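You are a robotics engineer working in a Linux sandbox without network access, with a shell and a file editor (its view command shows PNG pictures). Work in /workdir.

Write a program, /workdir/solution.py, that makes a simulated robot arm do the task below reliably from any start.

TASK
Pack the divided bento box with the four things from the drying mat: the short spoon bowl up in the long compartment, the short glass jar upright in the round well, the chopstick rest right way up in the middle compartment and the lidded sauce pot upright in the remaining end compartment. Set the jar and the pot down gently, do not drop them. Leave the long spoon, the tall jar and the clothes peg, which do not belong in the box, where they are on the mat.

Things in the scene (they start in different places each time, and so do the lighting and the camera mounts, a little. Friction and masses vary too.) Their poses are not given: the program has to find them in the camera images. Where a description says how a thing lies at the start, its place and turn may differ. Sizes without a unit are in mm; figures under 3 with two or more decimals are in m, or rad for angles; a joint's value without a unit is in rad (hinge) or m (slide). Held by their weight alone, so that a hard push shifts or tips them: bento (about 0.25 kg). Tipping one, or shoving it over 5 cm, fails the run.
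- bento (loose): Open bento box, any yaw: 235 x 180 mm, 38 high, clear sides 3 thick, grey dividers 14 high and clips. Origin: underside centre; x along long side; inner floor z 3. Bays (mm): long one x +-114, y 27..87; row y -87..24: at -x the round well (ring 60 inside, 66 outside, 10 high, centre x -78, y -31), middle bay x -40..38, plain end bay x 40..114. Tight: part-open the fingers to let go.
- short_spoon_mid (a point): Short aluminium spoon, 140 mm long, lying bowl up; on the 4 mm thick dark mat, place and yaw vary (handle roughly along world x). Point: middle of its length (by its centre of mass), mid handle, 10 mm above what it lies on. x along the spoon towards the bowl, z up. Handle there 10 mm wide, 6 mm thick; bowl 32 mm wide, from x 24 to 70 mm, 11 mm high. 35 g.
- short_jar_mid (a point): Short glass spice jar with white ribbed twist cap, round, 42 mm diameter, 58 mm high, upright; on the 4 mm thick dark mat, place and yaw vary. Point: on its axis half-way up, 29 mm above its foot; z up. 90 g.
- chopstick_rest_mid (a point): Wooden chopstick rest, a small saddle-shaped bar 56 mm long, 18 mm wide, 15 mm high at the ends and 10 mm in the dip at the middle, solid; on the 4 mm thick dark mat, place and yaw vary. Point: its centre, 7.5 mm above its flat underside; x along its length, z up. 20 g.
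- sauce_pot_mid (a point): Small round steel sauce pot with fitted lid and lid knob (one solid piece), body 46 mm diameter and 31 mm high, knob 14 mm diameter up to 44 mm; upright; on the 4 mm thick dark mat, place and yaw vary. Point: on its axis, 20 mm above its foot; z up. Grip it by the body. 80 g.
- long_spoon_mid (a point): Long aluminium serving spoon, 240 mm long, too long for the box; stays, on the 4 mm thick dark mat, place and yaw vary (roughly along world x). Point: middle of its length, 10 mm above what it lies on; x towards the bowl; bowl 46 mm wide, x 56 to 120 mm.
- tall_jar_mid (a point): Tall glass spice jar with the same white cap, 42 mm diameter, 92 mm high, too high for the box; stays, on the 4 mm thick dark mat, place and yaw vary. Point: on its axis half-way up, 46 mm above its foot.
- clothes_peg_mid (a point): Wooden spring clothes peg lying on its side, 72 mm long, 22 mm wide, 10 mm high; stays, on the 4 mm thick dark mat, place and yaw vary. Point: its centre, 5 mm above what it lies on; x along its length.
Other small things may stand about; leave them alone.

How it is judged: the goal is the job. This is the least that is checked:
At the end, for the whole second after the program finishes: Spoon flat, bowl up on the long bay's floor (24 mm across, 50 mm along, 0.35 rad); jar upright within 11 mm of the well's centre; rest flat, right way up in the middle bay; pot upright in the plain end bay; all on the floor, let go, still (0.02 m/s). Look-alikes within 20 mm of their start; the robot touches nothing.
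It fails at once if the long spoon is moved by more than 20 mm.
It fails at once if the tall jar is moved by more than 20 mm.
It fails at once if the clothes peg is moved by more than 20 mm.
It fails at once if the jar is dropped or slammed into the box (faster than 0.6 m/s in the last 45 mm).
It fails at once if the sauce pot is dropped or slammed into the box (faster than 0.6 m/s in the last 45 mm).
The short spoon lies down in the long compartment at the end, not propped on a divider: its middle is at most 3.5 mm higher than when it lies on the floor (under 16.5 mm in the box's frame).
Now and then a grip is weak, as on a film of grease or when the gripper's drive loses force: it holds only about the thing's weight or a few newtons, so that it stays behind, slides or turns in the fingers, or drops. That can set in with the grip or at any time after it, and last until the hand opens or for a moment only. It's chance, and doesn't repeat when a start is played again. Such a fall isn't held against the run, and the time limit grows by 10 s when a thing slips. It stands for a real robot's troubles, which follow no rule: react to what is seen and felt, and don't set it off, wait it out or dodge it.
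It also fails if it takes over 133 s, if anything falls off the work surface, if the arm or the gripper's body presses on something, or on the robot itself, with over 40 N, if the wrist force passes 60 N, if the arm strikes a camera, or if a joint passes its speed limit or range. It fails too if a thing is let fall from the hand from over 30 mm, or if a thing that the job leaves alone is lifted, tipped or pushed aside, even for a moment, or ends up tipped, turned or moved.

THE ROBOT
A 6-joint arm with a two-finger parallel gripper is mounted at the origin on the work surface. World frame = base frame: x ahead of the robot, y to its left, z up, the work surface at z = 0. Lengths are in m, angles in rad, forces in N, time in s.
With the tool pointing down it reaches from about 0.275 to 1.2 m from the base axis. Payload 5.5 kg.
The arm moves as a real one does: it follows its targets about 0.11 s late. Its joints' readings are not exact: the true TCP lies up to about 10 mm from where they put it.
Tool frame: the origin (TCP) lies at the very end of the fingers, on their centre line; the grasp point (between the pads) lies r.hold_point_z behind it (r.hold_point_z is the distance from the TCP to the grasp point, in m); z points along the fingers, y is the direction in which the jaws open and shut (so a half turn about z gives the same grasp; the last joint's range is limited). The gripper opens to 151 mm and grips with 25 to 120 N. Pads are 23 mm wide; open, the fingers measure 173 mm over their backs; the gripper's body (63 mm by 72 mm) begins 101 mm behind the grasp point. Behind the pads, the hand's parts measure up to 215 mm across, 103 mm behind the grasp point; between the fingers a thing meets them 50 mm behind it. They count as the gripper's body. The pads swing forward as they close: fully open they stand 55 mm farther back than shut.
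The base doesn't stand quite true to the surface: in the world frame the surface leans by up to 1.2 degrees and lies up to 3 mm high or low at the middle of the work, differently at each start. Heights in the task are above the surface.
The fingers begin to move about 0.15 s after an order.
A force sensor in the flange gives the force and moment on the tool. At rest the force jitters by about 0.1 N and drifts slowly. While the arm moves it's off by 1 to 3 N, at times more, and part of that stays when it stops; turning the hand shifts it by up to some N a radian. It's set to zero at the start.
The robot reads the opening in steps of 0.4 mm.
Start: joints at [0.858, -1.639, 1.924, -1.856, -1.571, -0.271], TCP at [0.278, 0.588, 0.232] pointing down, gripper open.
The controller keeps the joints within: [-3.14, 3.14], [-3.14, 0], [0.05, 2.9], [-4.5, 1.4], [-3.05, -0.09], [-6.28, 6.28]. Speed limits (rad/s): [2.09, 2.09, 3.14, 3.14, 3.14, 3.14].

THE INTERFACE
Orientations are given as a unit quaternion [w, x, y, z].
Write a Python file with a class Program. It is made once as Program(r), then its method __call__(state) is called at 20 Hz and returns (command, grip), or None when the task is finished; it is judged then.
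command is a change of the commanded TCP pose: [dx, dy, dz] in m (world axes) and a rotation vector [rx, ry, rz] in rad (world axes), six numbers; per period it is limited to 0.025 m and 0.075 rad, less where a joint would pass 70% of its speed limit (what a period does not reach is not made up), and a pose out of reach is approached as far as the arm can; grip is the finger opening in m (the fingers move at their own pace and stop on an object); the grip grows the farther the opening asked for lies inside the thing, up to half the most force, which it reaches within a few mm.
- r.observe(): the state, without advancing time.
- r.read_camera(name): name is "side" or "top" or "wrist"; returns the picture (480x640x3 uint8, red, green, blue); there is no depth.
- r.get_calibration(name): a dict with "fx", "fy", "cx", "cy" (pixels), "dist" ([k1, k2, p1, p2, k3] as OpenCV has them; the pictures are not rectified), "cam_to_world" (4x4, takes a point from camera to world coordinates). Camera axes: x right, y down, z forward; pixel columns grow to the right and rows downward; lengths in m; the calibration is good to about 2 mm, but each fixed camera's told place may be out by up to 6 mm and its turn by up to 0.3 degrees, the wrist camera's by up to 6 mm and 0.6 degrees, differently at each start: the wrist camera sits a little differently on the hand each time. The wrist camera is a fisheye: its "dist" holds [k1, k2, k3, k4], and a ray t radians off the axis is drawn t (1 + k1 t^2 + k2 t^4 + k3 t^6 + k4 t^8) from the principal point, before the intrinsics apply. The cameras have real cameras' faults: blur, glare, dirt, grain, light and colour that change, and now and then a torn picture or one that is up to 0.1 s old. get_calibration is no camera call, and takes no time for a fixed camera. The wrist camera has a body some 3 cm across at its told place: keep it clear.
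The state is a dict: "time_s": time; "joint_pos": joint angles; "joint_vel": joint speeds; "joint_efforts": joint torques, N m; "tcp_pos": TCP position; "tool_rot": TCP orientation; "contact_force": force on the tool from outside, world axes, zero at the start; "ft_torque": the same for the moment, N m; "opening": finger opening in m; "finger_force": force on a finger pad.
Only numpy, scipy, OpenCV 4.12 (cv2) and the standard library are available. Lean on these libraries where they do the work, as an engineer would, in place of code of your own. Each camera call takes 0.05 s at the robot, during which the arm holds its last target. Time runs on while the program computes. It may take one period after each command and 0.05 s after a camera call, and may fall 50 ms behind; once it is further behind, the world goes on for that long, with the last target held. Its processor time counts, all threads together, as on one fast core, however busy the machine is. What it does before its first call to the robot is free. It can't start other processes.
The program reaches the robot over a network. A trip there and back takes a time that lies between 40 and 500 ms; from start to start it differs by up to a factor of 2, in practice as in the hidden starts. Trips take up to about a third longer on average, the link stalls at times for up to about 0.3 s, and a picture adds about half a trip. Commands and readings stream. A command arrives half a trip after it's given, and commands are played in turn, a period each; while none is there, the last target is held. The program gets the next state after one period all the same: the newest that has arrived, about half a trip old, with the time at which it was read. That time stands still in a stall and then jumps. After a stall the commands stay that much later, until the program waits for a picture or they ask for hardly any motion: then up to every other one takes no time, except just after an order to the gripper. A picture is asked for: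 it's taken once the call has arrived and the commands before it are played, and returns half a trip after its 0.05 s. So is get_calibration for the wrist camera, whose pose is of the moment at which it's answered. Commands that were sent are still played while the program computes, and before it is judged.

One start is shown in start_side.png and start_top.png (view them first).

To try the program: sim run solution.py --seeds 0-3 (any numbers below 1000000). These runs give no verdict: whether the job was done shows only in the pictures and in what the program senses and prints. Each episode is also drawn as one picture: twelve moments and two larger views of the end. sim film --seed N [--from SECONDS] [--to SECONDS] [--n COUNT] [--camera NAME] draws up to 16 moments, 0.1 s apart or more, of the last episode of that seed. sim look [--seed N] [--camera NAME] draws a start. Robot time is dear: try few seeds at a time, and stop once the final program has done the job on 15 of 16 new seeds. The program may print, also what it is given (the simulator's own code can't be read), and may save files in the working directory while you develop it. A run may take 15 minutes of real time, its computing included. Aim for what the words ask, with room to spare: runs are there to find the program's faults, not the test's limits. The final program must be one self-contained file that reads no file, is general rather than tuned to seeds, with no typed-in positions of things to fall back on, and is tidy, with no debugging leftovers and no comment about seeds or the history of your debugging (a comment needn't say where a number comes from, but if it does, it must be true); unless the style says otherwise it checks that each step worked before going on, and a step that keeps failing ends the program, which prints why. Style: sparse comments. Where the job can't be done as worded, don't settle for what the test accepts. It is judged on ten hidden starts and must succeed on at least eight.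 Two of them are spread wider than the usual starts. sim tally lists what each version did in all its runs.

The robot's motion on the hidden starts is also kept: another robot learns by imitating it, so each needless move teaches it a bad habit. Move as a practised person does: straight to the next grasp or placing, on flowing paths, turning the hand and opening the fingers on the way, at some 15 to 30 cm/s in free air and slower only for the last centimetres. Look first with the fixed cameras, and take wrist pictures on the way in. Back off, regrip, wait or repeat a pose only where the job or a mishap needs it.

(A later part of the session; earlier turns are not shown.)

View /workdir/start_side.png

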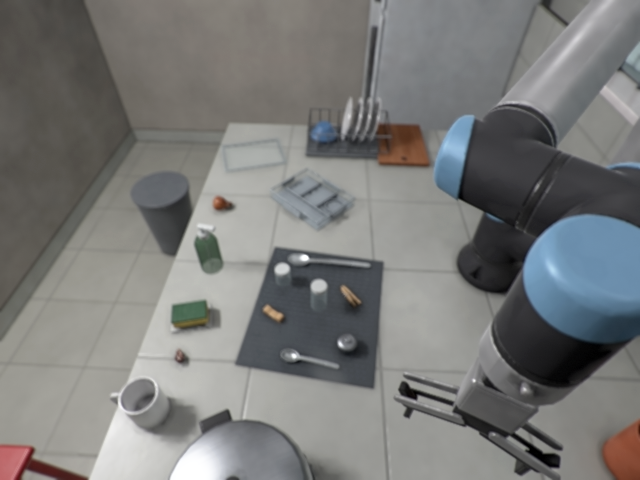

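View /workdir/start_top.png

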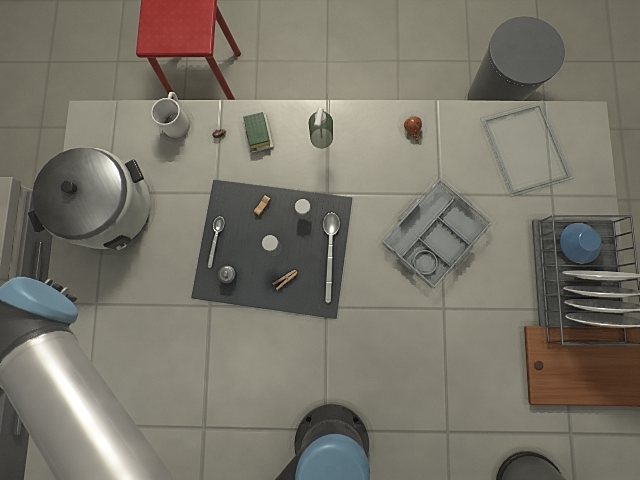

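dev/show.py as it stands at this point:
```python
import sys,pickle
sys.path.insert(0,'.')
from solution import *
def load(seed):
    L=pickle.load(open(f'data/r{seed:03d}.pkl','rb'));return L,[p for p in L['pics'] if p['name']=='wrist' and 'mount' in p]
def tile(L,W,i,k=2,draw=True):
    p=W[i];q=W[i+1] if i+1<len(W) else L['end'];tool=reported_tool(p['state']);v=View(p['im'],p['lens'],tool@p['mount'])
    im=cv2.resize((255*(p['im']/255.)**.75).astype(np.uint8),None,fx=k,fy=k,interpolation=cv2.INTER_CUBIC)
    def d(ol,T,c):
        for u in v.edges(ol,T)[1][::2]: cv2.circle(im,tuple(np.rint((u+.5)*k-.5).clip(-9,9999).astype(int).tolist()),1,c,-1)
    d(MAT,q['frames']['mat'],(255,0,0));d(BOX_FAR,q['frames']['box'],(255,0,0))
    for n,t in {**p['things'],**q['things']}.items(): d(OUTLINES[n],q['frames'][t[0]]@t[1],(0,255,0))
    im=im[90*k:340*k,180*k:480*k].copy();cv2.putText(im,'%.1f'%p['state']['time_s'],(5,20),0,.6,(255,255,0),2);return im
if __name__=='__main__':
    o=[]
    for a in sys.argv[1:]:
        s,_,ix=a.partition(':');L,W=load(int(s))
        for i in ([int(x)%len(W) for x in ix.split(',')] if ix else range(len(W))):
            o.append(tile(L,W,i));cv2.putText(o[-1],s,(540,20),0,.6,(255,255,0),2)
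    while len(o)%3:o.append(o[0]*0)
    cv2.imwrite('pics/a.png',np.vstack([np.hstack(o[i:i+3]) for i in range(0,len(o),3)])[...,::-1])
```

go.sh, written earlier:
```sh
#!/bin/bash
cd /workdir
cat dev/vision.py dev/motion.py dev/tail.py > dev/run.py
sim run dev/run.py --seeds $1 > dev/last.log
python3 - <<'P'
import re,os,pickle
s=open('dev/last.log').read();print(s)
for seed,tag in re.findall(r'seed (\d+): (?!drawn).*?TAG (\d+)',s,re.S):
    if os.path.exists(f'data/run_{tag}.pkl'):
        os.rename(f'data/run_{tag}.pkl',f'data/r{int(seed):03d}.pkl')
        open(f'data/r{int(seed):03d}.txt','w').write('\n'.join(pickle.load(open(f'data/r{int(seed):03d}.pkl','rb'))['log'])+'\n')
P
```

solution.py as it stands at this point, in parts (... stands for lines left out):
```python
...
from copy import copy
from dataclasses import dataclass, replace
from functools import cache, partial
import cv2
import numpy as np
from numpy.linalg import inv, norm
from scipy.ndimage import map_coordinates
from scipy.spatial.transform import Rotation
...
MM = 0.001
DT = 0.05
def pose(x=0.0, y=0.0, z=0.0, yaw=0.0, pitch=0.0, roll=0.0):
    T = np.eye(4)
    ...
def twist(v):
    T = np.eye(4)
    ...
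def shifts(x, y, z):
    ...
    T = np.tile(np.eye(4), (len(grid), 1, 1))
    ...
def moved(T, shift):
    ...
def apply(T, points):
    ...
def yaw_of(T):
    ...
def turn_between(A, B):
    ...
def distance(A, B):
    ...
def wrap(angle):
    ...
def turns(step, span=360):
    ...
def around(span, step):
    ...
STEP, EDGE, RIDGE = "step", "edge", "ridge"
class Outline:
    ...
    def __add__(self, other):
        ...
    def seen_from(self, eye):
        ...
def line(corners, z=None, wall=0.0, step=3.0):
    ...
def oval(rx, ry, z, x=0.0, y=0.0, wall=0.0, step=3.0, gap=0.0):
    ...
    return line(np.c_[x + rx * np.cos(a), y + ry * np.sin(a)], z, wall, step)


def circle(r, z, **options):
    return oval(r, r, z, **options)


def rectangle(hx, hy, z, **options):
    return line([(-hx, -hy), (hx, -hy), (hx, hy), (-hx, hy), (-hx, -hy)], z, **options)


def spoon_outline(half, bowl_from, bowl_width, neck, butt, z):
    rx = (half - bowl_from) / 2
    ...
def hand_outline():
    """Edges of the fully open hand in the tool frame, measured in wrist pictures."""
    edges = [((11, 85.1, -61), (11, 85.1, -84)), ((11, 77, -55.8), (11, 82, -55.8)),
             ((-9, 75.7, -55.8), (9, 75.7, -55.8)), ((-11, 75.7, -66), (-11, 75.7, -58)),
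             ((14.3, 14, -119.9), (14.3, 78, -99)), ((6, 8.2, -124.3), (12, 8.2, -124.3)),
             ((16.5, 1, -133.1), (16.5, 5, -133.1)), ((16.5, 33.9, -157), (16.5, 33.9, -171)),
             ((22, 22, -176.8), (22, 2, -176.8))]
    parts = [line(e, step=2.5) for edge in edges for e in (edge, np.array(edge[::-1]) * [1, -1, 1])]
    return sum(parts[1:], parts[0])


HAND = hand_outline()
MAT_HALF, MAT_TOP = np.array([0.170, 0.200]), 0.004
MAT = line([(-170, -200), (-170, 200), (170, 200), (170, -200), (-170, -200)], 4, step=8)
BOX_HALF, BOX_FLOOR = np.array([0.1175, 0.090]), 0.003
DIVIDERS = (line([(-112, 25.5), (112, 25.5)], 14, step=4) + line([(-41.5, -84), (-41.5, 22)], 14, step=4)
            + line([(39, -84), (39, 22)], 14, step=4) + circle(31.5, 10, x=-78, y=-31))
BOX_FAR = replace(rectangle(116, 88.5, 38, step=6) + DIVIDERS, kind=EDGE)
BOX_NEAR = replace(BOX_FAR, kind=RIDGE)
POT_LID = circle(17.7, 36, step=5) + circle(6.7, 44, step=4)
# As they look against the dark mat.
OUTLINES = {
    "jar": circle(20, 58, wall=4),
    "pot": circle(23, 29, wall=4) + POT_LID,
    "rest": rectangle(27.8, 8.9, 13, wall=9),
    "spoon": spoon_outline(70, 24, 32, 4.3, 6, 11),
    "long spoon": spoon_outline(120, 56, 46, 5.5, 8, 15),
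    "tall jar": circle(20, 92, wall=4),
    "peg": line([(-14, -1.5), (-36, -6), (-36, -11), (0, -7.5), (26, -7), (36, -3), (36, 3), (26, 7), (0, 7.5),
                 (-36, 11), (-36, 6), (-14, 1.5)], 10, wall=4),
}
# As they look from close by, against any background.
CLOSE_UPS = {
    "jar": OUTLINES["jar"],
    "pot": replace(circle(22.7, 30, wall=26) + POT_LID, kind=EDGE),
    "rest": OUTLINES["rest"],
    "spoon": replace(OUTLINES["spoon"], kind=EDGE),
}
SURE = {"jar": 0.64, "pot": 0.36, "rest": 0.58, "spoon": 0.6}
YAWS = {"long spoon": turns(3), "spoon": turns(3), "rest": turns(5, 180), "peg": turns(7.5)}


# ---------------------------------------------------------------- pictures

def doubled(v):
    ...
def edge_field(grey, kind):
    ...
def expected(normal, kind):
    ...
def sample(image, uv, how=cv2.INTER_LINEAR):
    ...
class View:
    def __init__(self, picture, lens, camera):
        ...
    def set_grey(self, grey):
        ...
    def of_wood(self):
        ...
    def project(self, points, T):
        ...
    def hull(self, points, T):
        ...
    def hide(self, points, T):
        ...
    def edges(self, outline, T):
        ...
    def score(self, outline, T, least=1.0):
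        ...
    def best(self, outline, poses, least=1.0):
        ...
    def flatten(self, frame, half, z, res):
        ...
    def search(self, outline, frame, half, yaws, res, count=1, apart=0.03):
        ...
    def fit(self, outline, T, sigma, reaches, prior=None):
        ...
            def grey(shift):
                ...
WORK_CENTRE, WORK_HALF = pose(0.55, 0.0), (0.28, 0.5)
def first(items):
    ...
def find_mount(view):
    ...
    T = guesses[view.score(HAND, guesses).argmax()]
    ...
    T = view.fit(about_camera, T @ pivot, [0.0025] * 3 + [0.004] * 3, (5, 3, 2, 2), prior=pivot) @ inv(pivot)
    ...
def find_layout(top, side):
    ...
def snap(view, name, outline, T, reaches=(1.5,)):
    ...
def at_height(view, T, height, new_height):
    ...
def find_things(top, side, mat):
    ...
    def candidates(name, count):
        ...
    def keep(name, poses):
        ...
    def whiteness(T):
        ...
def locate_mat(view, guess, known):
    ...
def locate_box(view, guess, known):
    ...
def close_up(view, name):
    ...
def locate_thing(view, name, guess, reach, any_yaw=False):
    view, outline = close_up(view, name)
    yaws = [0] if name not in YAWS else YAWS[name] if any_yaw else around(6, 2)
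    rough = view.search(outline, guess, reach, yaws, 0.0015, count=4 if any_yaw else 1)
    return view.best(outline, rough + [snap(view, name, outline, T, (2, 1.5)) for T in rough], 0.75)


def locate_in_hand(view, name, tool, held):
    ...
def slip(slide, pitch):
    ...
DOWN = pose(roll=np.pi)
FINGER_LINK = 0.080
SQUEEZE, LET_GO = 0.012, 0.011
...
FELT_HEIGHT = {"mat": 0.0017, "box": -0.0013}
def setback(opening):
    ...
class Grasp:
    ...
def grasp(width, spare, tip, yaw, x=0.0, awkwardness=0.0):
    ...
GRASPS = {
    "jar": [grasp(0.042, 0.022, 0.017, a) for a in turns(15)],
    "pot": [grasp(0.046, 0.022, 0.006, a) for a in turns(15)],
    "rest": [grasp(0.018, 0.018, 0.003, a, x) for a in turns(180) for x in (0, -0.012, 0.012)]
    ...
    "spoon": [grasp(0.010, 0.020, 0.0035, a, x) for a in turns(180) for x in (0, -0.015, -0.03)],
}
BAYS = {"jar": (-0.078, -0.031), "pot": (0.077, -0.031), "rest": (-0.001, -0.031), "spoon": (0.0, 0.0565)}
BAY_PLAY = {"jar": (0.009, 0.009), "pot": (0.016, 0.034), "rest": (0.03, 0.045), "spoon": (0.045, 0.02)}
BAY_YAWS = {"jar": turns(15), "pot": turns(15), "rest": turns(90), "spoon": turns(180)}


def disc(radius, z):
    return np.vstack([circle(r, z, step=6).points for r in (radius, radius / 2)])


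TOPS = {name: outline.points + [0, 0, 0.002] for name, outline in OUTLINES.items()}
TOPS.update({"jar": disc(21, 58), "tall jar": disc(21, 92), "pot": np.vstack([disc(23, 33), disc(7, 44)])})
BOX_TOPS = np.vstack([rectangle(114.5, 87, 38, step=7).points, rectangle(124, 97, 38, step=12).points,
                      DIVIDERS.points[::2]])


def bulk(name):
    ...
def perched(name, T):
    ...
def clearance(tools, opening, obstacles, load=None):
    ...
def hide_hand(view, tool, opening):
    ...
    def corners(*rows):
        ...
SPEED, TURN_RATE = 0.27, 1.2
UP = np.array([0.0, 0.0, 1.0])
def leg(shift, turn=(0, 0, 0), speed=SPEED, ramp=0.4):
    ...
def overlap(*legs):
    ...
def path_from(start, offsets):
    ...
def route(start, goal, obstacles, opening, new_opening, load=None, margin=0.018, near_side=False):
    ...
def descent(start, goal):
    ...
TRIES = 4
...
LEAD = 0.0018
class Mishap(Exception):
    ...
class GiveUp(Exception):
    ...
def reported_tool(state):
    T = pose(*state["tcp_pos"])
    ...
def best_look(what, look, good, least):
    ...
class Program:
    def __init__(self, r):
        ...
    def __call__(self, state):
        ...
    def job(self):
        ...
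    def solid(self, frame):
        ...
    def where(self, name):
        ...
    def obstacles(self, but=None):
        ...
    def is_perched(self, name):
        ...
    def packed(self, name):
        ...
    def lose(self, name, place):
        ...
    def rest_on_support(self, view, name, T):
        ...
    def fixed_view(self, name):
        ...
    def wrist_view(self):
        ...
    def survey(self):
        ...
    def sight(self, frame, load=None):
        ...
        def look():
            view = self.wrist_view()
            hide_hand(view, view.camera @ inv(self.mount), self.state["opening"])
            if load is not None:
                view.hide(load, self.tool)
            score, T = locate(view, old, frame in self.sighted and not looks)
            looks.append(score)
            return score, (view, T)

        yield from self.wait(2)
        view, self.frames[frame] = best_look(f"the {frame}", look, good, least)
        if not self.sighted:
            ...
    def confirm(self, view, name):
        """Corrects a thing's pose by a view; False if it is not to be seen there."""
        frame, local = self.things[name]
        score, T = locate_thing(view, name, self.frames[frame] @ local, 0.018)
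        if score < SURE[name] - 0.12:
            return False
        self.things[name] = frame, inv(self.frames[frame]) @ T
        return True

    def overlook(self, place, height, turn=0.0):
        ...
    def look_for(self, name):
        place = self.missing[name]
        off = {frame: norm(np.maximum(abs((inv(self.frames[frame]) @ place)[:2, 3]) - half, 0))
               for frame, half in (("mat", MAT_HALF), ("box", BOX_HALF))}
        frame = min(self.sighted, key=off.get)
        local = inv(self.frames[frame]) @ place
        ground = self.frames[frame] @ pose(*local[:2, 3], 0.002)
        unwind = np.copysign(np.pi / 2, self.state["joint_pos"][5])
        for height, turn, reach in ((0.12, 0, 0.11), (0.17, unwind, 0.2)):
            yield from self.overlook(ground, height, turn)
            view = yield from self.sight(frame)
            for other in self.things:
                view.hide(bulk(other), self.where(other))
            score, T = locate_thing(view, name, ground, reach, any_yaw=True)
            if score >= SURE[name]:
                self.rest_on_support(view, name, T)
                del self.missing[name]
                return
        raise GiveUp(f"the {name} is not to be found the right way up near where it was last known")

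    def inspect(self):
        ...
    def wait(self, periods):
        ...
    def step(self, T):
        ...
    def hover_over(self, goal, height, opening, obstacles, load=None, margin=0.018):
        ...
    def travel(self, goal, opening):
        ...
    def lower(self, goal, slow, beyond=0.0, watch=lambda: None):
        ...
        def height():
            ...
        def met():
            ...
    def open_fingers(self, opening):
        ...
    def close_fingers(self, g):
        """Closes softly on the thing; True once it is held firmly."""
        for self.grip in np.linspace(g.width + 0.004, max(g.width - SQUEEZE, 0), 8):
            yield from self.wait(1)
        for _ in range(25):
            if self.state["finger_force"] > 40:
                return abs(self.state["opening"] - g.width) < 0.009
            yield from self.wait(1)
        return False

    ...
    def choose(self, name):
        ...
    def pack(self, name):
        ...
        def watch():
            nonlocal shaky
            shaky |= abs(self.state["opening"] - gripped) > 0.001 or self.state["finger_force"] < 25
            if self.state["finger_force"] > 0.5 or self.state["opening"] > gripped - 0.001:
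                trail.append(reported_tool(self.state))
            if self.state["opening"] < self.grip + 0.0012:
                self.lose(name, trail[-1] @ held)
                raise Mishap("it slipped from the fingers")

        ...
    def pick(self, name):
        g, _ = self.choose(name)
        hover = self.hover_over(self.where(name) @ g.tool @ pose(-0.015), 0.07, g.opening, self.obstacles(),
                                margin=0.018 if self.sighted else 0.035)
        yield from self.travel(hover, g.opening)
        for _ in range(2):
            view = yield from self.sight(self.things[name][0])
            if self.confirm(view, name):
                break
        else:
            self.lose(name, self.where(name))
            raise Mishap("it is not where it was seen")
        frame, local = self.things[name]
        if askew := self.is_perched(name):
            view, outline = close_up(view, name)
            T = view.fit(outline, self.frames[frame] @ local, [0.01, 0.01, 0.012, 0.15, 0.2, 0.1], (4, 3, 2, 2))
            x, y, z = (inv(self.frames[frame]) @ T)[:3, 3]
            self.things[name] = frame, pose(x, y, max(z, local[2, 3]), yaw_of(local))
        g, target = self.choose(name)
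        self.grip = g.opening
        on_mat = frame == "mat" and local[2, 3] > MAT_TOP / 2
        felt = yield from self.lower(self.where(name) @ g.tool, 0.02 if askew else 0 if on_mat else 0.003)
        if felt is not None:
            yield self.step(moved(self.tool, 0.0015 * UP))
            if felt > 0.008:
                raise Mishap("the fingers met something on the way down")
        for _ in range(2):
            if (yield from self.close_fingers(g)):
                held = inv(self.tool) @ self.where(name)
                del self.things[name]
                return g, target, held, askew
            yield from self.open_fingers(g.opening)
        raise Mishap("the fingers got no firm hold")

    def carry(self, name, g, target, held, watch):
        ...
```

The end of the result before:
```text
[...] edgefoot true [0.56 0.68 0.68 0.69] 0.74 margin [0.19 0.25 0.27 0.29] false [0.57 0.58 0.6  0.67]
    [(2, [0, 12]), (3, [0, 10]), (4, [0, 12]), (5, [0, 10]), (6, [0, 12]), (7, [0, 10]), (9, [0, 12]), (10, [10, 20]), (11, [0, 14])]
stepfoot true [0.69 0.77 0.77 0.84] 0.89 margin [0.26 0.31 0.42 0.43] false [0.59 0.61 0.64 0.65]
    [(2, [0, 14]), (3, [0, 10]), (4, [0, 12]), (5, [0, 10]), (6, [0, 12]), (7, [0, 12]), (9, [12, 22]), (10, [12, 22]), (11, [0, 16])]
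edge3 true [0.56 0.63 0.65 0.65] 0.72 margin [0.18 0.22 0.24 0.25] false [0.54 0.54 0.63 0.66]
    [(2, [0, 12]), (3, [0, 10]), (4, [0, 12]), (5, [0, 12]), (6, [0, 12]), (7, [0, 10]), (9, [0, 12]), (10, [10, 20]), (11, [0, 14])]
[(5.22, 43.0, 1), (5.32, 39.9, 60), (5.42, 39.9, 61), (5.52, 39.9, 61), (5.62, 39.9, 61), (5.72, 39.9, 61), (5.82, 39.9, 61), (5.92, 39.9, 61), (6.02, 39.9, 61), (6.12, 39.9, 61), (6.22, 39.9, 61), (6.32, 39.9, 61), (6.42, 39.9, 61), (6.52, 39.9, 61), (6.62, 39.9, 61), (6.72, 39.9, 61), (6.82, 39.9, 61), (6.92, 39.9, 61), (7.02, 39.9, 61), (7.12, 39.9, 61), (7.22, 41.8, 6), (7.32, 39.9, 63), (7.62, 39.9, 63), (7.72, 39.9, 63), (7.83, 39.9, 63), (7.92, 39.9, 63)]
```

```bash
cd /workdir; python3 - <<'E'
s=open('solution.py').read()
def rep(a,b,n=1):
    global s
    assert s.count(a)==n,(a,s.count(a)); s=s.replace(a,b)
rep('''    "jar": OUTLINES["jar"],''','''    "jar": replace(circle(19.5, 58) + circle(20.3, 57, wall=56, step=5), kind=EDGE),''')
rep('"jar": 0.64,','"jar": 0.54,')
rep('''        for _ in range(25):
            if self.state["finger_force"] > 40:
                return abs(self.state["opening"] - g.width) < 0.009
            yield from self.wait(1)
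''','''        for _ in range(25):
            squeezed = self.state["finger_force"] > 40
            yield from self.wait(1)
            if squeezed and self.state["finger_force"] > 40:
                return abs(self.state["opening"] - g.width) < 0.009
''')
rep('''        score, T = locate_thing(view, name, self.frames[frame] @ local, 0.018)
        if score < SURE[name] - 0.12:
            return False
''','''        near, far = (locate_thing(view, name, self.frames[frame] @ local, reach) for reach in (0.004, 0.018))
        score, T = far if far[0] > near[0] + 0.05 else near
        if score < SURE[name] - 0.12:
            return False
''')
open('solution.py','w').write(s)
E
python3 - <<'E'
import sys
sys.path.insert(0,'/workdir/dev')
import os;os.chdir('/workdir')
from show import *
L,W=load(11)
for i in (8,9,11):
    p=W[i];tool=reported_tool(p['state']);v=View(p['im'],p['lens'],tool@p['mount']);hide_hand(v,tool,p['state']['opening'])
    T=p['frames']['box']@pose(*BAYS['jar'],.003);s,X=locate_thing(v,'jar',T,.018);print(s,distance(X,T))
E
dev/go.sh 12 "dict(jar=(25,6,.004),pot=(0,14,.002),rest=(28,6,.004),spoon=(20,6,.004))"; cat data/r012.txt
```

```text
0.49809520349735287 0.0006147495322568042
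0.539320967079141 0.0003534146240151756
0.560606819524708 0.0028178730450531915
seed 12: ran (40.98 s, 1.32 s of it while the program computed)
  peaks (forces smoothed over 0.04 s; joint_speed as a share of its limit): {'wrist_N': 7.09, 'joint_speed': 0.45}
  printed:
    TAG 12693
    The jar: it slipped from the fingers.
    The jar: the fingers got no firm hold.
    The jar: the fingers got no firm hold.
    The jar: the fingers got no firm hold.
    Stopped: the jar could not be packed in 4 tries (the fingers got no firm hold).
seed 12 drawn, picture: /workdir/pics/film_33_12.png
1 run

0.00 find_mount 0.849
0.00 find_layout 0.666
0.00 choose jar 0.042 0.000 room 45.230 11.751
4.92 locate_mat 0.964 [ 9.1 -2.9  7.1] [-0.0221  0.0124]
4.92 locate_thing jar 0.774 [-1.5 -0.4]
4.92 locate_thing jar 0.774 [-1.5 -0.4]
4.92 choose jar 0.042 0.000 room 44.937 11.751
6.13 lower slow 0.000 felt None
6.63 closed True 39.861 60.711
8.13 INJECTED
9.82 locate_mat 0.852 [ 3.9  0.2 -5.4] [-0.0227  0.0063]
9.82 locate_thing jar 0.297 [-95.9  24.3]
11.95 locate_mat 0.797 [-6.7  6.3  4.1] [-0.027   0.0047]
11.95 locate_thing jar 0.552 [-63.4 146.9]
11.95 choose jar 0.042 0.000 room 9.956 11.751
13.67 locate_box 0.860 [-0.7  5.9  4. ] [-0.024  -0.0039]
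13.67 locate_thing jar 0.514 [-4.2  3.5]
13.67 locate_thing jar 0.711 [-9.3 -2.6]
13.67 choose jar 0.042 0.000 room 18.229 11.751
17.38 lower slow 0.020 felt None
19.03 closed False 30.186 0.000
21.13 closed False 30.186 0.000
21.58 choose jar 0.042 0.000 room 18.229 11.751
22.53 locate_box 0.875 [ 0.6 -0.9  1.7] [-0.0237 -0.0052]
22.53 locate_thing jar 0.610 [3.3 2.7]
22.53 locate_thing jar 0.610 [3.3 2.7]
22.53 choose jar 0.042 0.000 room 35.338 11.751
26.05 lower slow 0.020 felt None
27.70 closed False 30.186 0.000
29.80 closed False 30.186 0.000
30.24 choose jar 0.042 0.000 room 35.338 11.751
31.20 locate_box 0.840 [0.3 0.1 0.6] [-0.0235 -0.0067]
31.20 locate_thing jar 0.672 [ 4.3 -0.4]
31.20 locate_thing jar 0.672 [ 4.3 -0.4]
31.20 choose jar 0.042 0.000 room 42.733 11.751
35.27 lower slow 0.020 felt None
36.92 closed False 30.186 0.000
39.07 closed False 30.186 0.000
```

```bash
cd /workdir; python3 dev/show.py 12:1,2,3,4,5; sim film --seed 12 --from 7.6 --to 9.6 --n 12 --camera side
```

View /workdir/pics/a.png

View /workdir/pics/film_33_12.png

```text
picture: /workdir/pics/part_0_12.png
```

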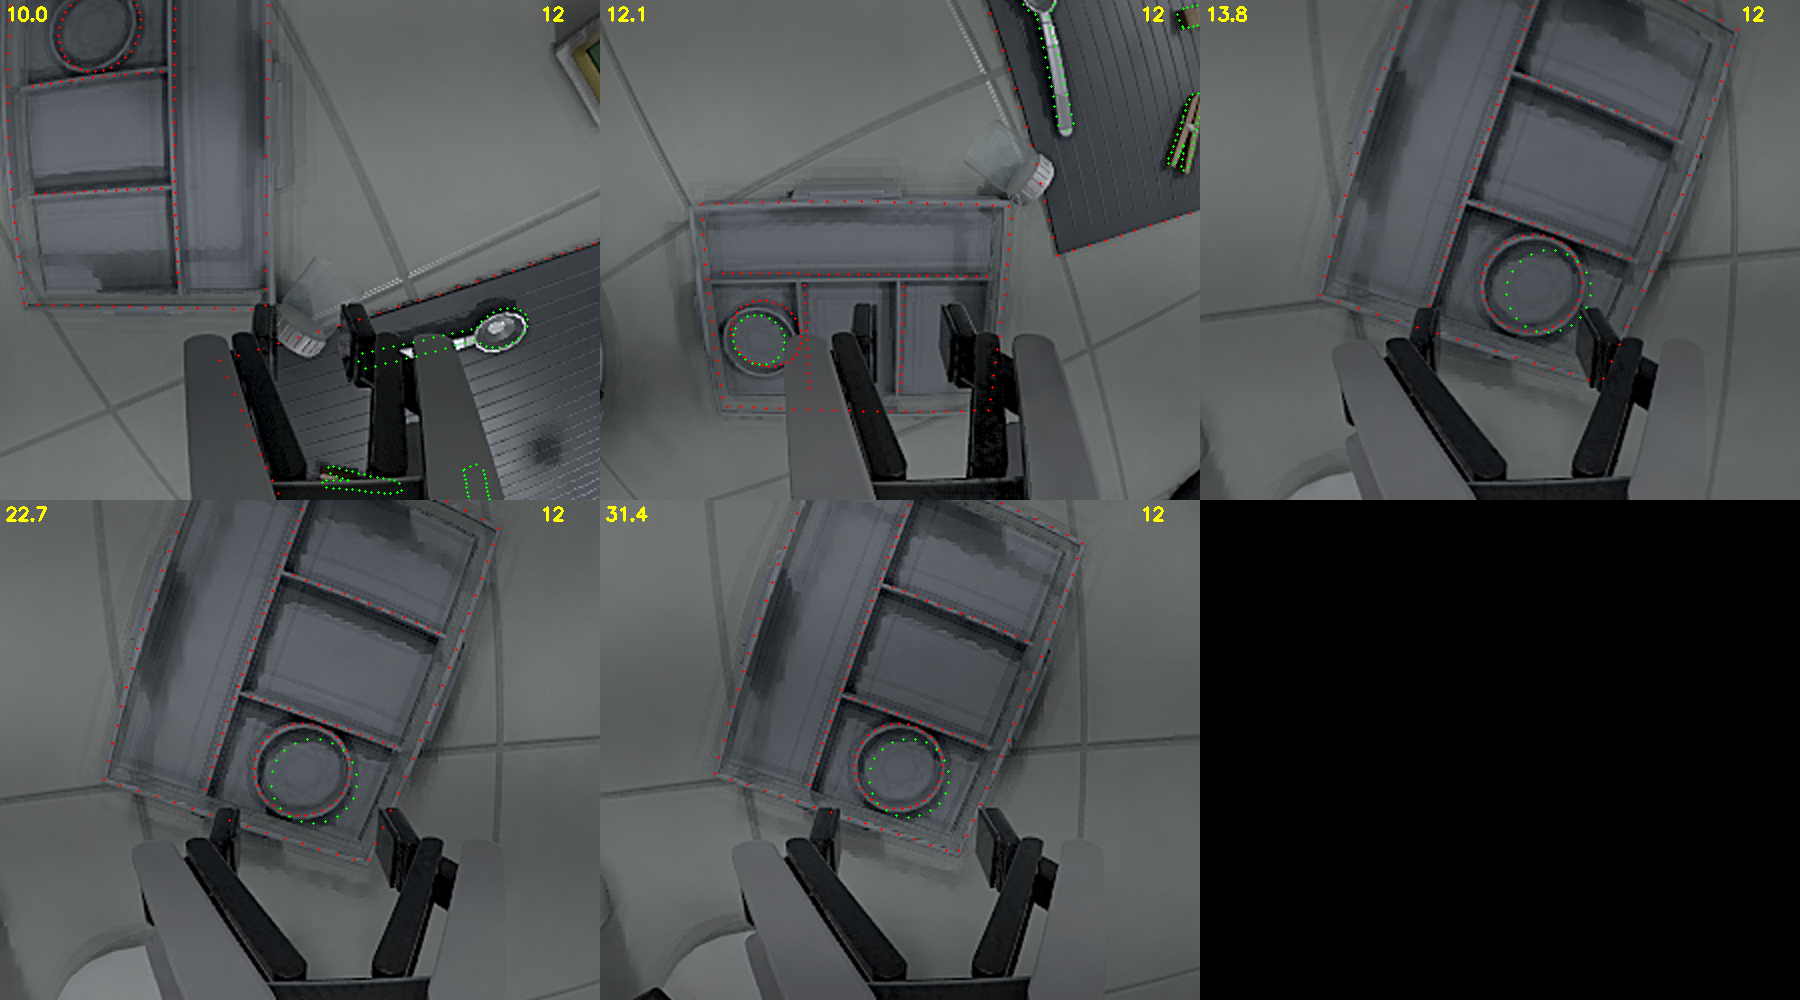

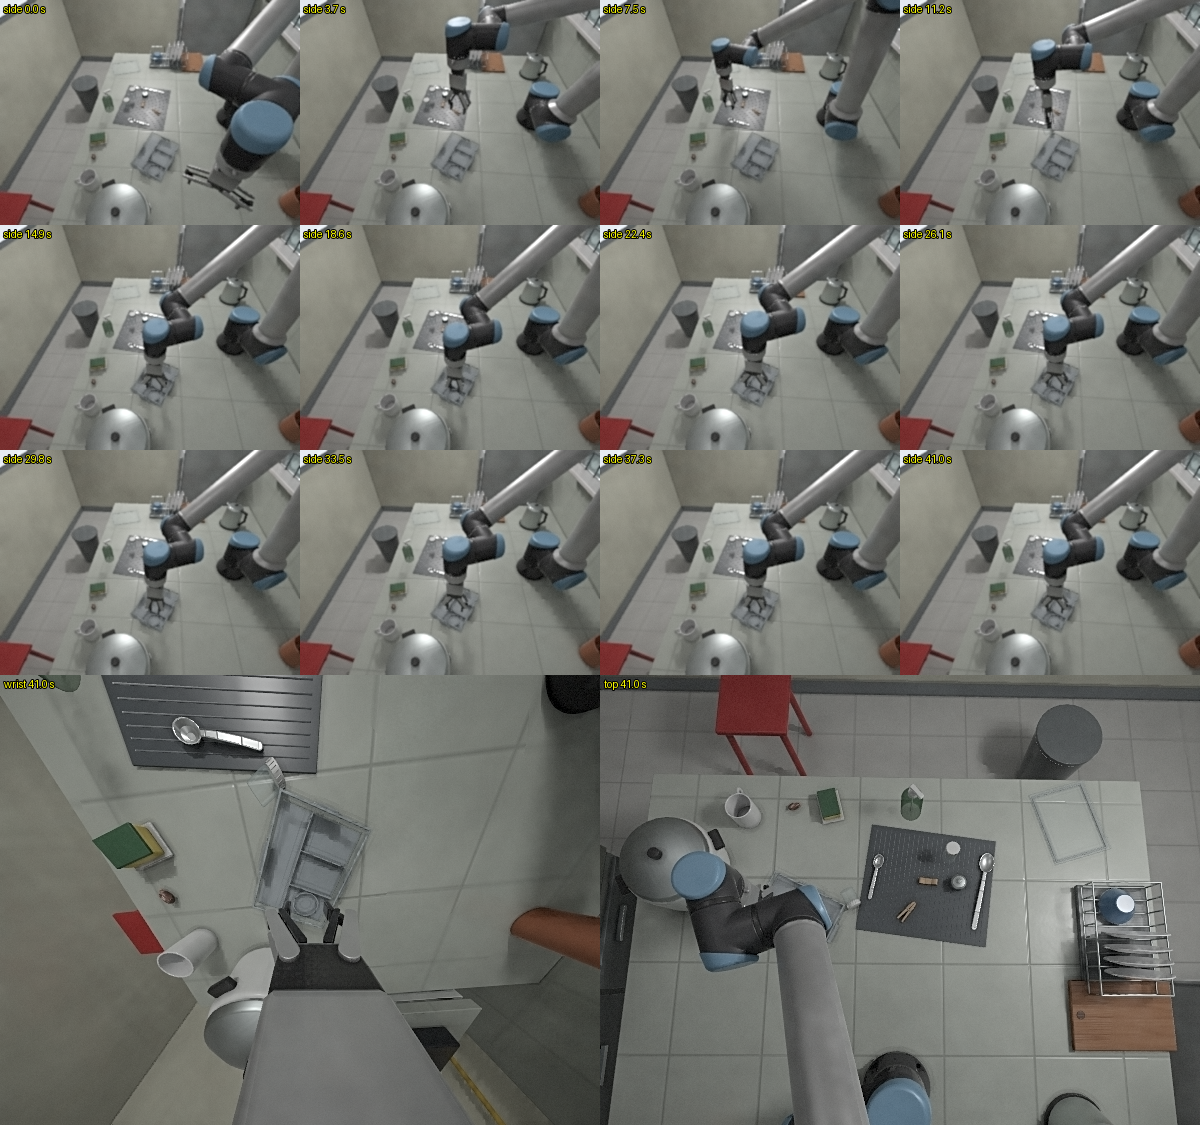

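```bash
cd /workdir; cat > dev/t9.py <<'E'
import sys
sys.path.insert(0,'dev')
from show import *
def ratio(v,T):
    cap=sample(v.smooth,v.project(disc(15,58),T));return np.median(cap)/np.percentile(v.smooth[v.visible>0][::7],75)
def ratio2(v,T):
    cap=sample(v.smooth,v.project(disc(15,58),T));ar=sample(v.smooth,v.project(np.vstack([circle(r,58).points for r in(28,36,44)]),T));return np.median(cap)/np.percentile(ar,40)
A=[];B=[]
for seed in list(range(8))+[9,10,11,12]:
    L,W=load(seed)
    for i,p in enumerate(W):
        fr=W[i+1]['frames'] if i+1<len(W) else p['frames'];tool=reported_tool(p['state']);v=View(p['im'],p['lens'],tool@p['mount']);hide_hand(v,tool,p['state']['opening'])
        well=fr['box']@pose(*BAYS['jar'],.003)
        if (seed==12 and i>1) or i==1:
            s,X=locate_thing(v,'jar',well,.018) if seed==12 else (0,at_height(v,well,0,.058));B.append((ratio(v,X),ratio2(v,X)));continue
        if 'jar' not in p['things'] or i%2:continue
        f,T=p['things']['jar'];T=fr[f]@T
        if sample(v.visible,v.project(OUTLINES['jar'].points,T),0).mean()>.6 and distance(T,v.camera)<.2: A.append((ratio(v,T),ratio2(v,T)))
print(np.sort(A,0).T.round(2));print(np.sort(B,0).T.round(2))
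E
python3 dev/t9.py
```

```text
[[0.99 1.01 1.01 1.02 1.04 1.04 1.05 1.05 1.06 1.06 1.06 1.08 1.08 1.09
  1.09 1.09 1.11 1.13 1.16 1.17 1.21]
 [1.22 1.26 1.27 1.28 1.28 1.29 1.33 1.33 1.35 1.4  1.43 1.49 1.51 1.53
  1.53 1.62 1.64 1.66 1.67 1.7  1.76]]
[[0.77 0.85 0.86 0.87 0.88 0.89 0.89 0.9  0.91 0.92 0.92 0.93 0.93 0.94
  0.95 0.98]
 [1.05 1.07 1.07 1.07 1.08 1.09 1.1  1.1  1.12 1.12 1.12 1.12 1.12 1.14
  1.15 1.17]]
```

```bash
cd /workdir; python3 - <<'E'
s=open('solution.py').read()
def rep(a,b,n=1):
    global s
    assert s.count(a)==n,(a,s.count(a)); s=s.replace(a,b)
rep('''    return view.best(outline, rough + [snap(view, name, outline, T, (2, 1.5)) for T in rough], 0.75)
''','''    poses = rough + [snap(view, name, outline, T, (2, 1.5)) for T in rough]
    return max(((view.score(outline, T, 0.75) - (3 * greyness(view, T) if name == "jar" else 0), T) for T in poses),
               key=first)


def greyness(view, T):
    """How far a supposed cap falls short of white; the empty well is as round as a cap, but grey."""
    cap, beside = (sample(view.smooth, view.project(disc(r, 58), T)) for r in (15, 56))
    white = min(np.percentile(view.smooth[view.visible > 0][::7], 75), 1.22 * np.percentile(beside, 40))
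    return max(1 - np.median(cap) / white, 0)
''')
d='''def disc(radius, z):
    return np.vstack([circle(r, z, step=6).points for r in (radius, radius / 2)])


'''
rep(d,'');rep("def rectangle(",d+"def rectangle(")
rep("frame = min(self.sighted, key=off.get)","frame = min(off, key=off.get)")
rep('''            yield from self.wait(1)
            if squeezed and self.state["finger_force"] > 40:
                return abs(self.state["opening"] - g.width) < 0.009
        return False
''','''            yield from self.wait(1)
            if self.empty():
                break
            if squeezed and self.state["finger_force"] > 40:
                return abs(self.state["opening"] - g.width) < 0.009
        return False

    def empty(self):
        return self.state["opening"] < self.grip + 0.0012 and self.state["finger_force"] < 5
''')
rep('if self.state["opening"] < self.grip + 0.0012:\n','if self.empty():\n')
rep('''            yield from self.open_fingers(g.opening)
        raise Mishap''','''            missed = self.empty()
            yield from self.open_fingers(g.opening)
            if missed:
                self.lose(name, self.where(name))
                raise Mishap("the fingers closed on nothing")
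        raise Mishap''')
rep('''            looks.append(score)
            return score, (view, T)

        yield from self.wait(2)
        view, self.frames[frame] = best_look(f"the {frame}", look, good, least)
''','''            looks.append(score)
            return score, (view, T if score >= least else old)

        yield from self.wait(2)
        view, self.frames[frame] = best_look(f"the {frame}", look, good, -1 if frame in self.sighted else least)
''')
open('solution.py','w').write(s)
E
dev/go.sh 13 "dict(jar=(0,14,.002),pot=(22,6,.004),rest=(0,10,.002),spoon=(20,6,.004))"; dev/go.sh 14 "dict(jar=(30,6,.004),pot=(55,6,.004),rest=(24,6,.004),spoon=(0,10,.002))"; cat data/r013.txt data/r014.txt
```

```text
seed 13: stopped at 25.85 s: the force at the wrist passed 60 N (25.85 s, 1.11 s of it while the program computed)
  peaks (forces smoothed over 0.04 s; joint_speed as a share of its limit): {'wrist_N': 60.39, 'joint_speed': 0.38}
  printed:
    TAG 76258
    The jar: it slipped from the fingers.
    The pot: it slipped from the fingers.
seed 13 drawn, picture: /workdir/pics/film_34_13.png
1 run

seed 14: ran (14.41 s, 1.44 s of it while the program computed)
  peaks (forces smoothed over 0.04 s; joint_speed as a share of its limit): {'wrist_N': 8.6, 'joint_speed': 0.45}
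  printed:
    TAG 85735
    The jar: it slipped from the fingers.
    Stopped: the jar is not to be found the right way up near where it was last known.
seed 14 drawn, picture: /workdir/pics/film_35_14.png
1 run

0.00 find_mount 0.846
0.00 find_layout 0.600
0.00 choose jar 0.042 0.000 room 41.228 11.751
5.54 locate_mat 0.958 [10.  -6.5  2.8] [-0.0242  0.0139]
5.54 locate_thing jar 0.729 [-0.4  0.1]
5.54 locate_thing jar 0.729 [-0.4  0.1]
5.54 choose jar 0.042 0.000 room 41.452 11.751
6.87 lower slow 0.000 felt None
7.32 closed True 39.861 60.348
9.07 INJECTED
10.72 locate_mat 0.923 [0.3 4.2 0.1] [-0.0217  0.0058]
10.72 locate_thing jar 0.390 [ 43.  -20.1]
12.88 locate_mat 0.910 [-0.8  0.9  1. ] [-0.0254  0.0041]
12.88 locate_thing jar 0.379 [ 51.7 -20.2]
cat: data/r013.txt: No such file or directory
```

```bash
cd /workdir; python3 dev/show.py 14:1,2; ls data | grep run_; sim film --seed 13 --from 15 --to 25.8 --n 12 --camera wrist
```

View /workdir/pics/a.png

View /workdir/pics/film_34_13.png

```text
picture: /workdir/pics/part_1_13.png
```

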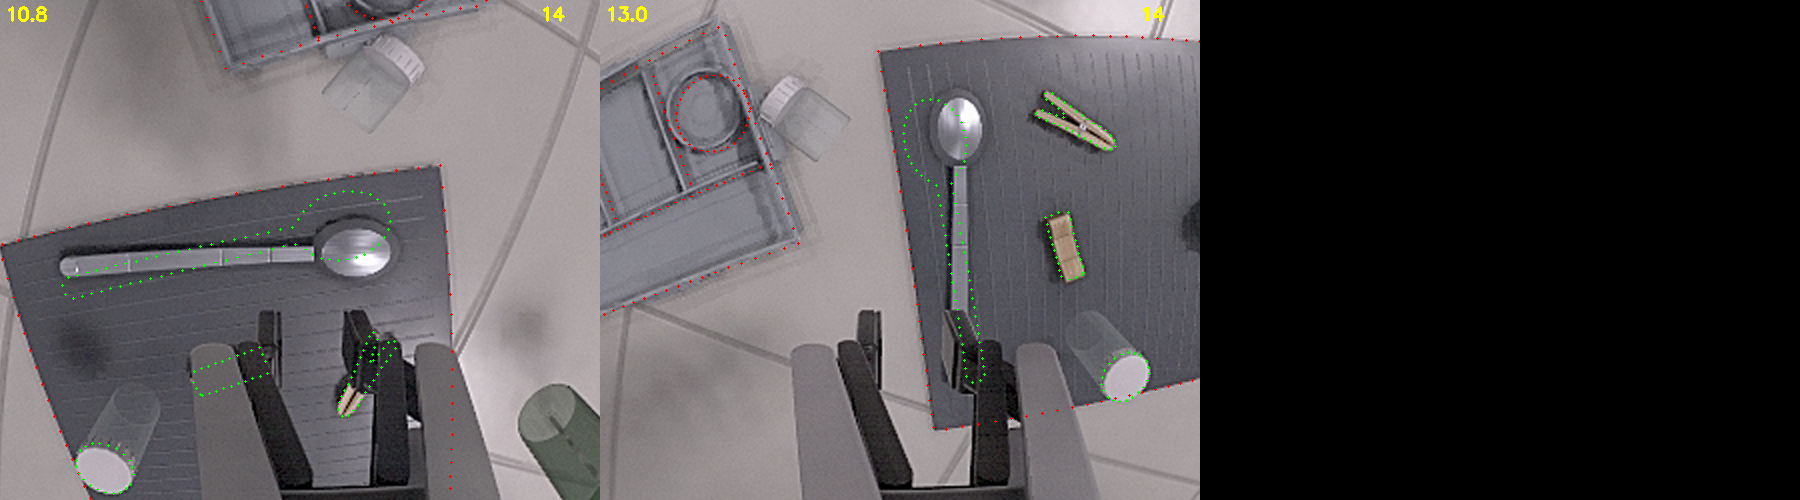

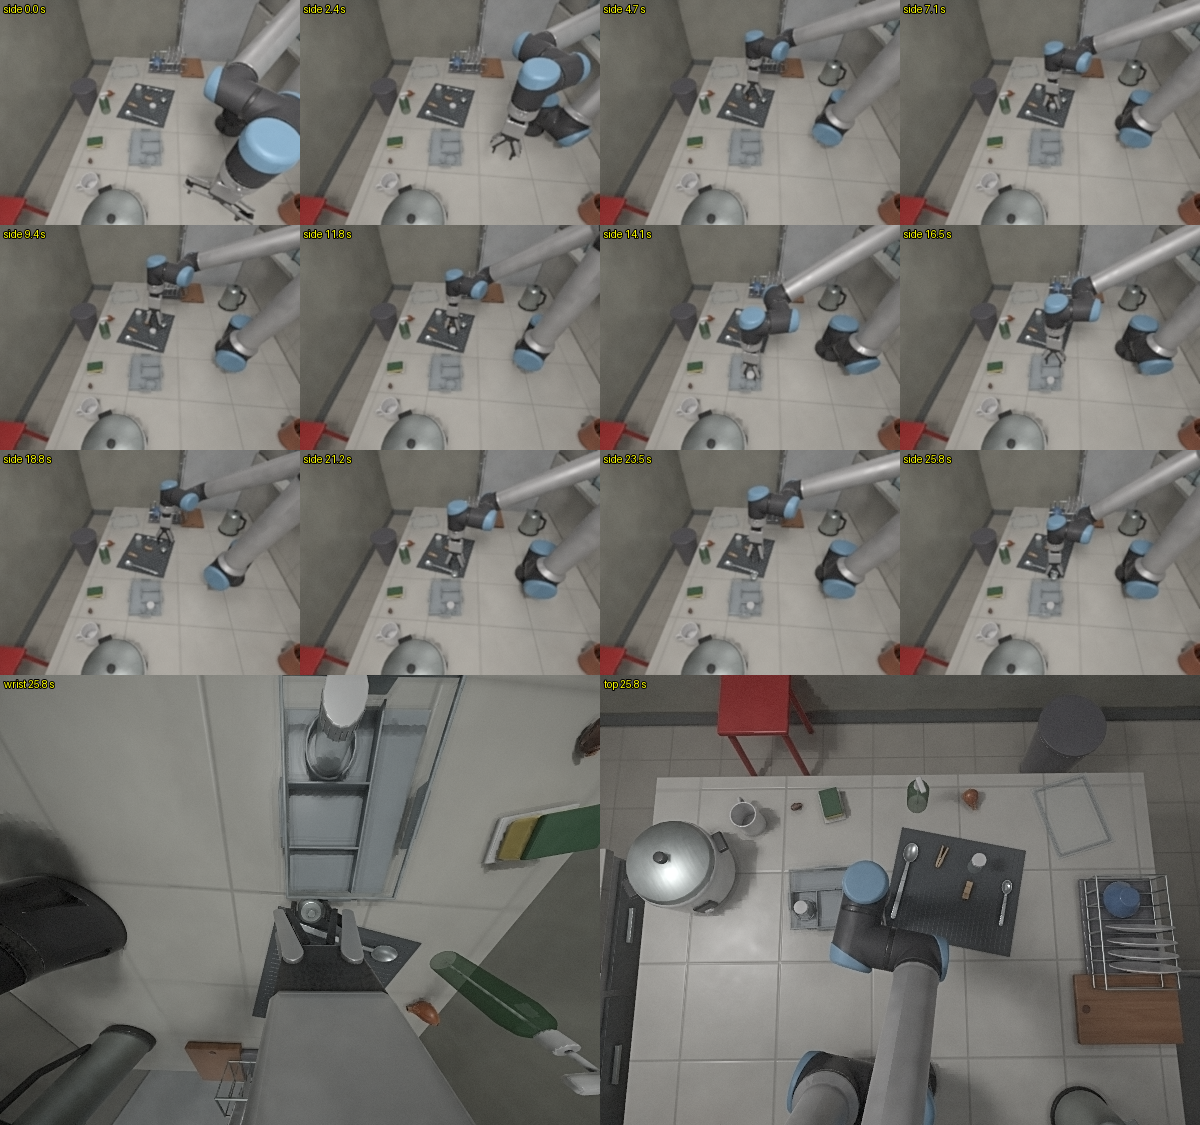

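```bash
cd /workdir; sim film --seed 13 --from 23.2 --to 25.8 --n 6 --camera wrist
```

View /workdir/pics/part_2_13.png

```text
picture: /workdir/pics/part_2_13.png
```

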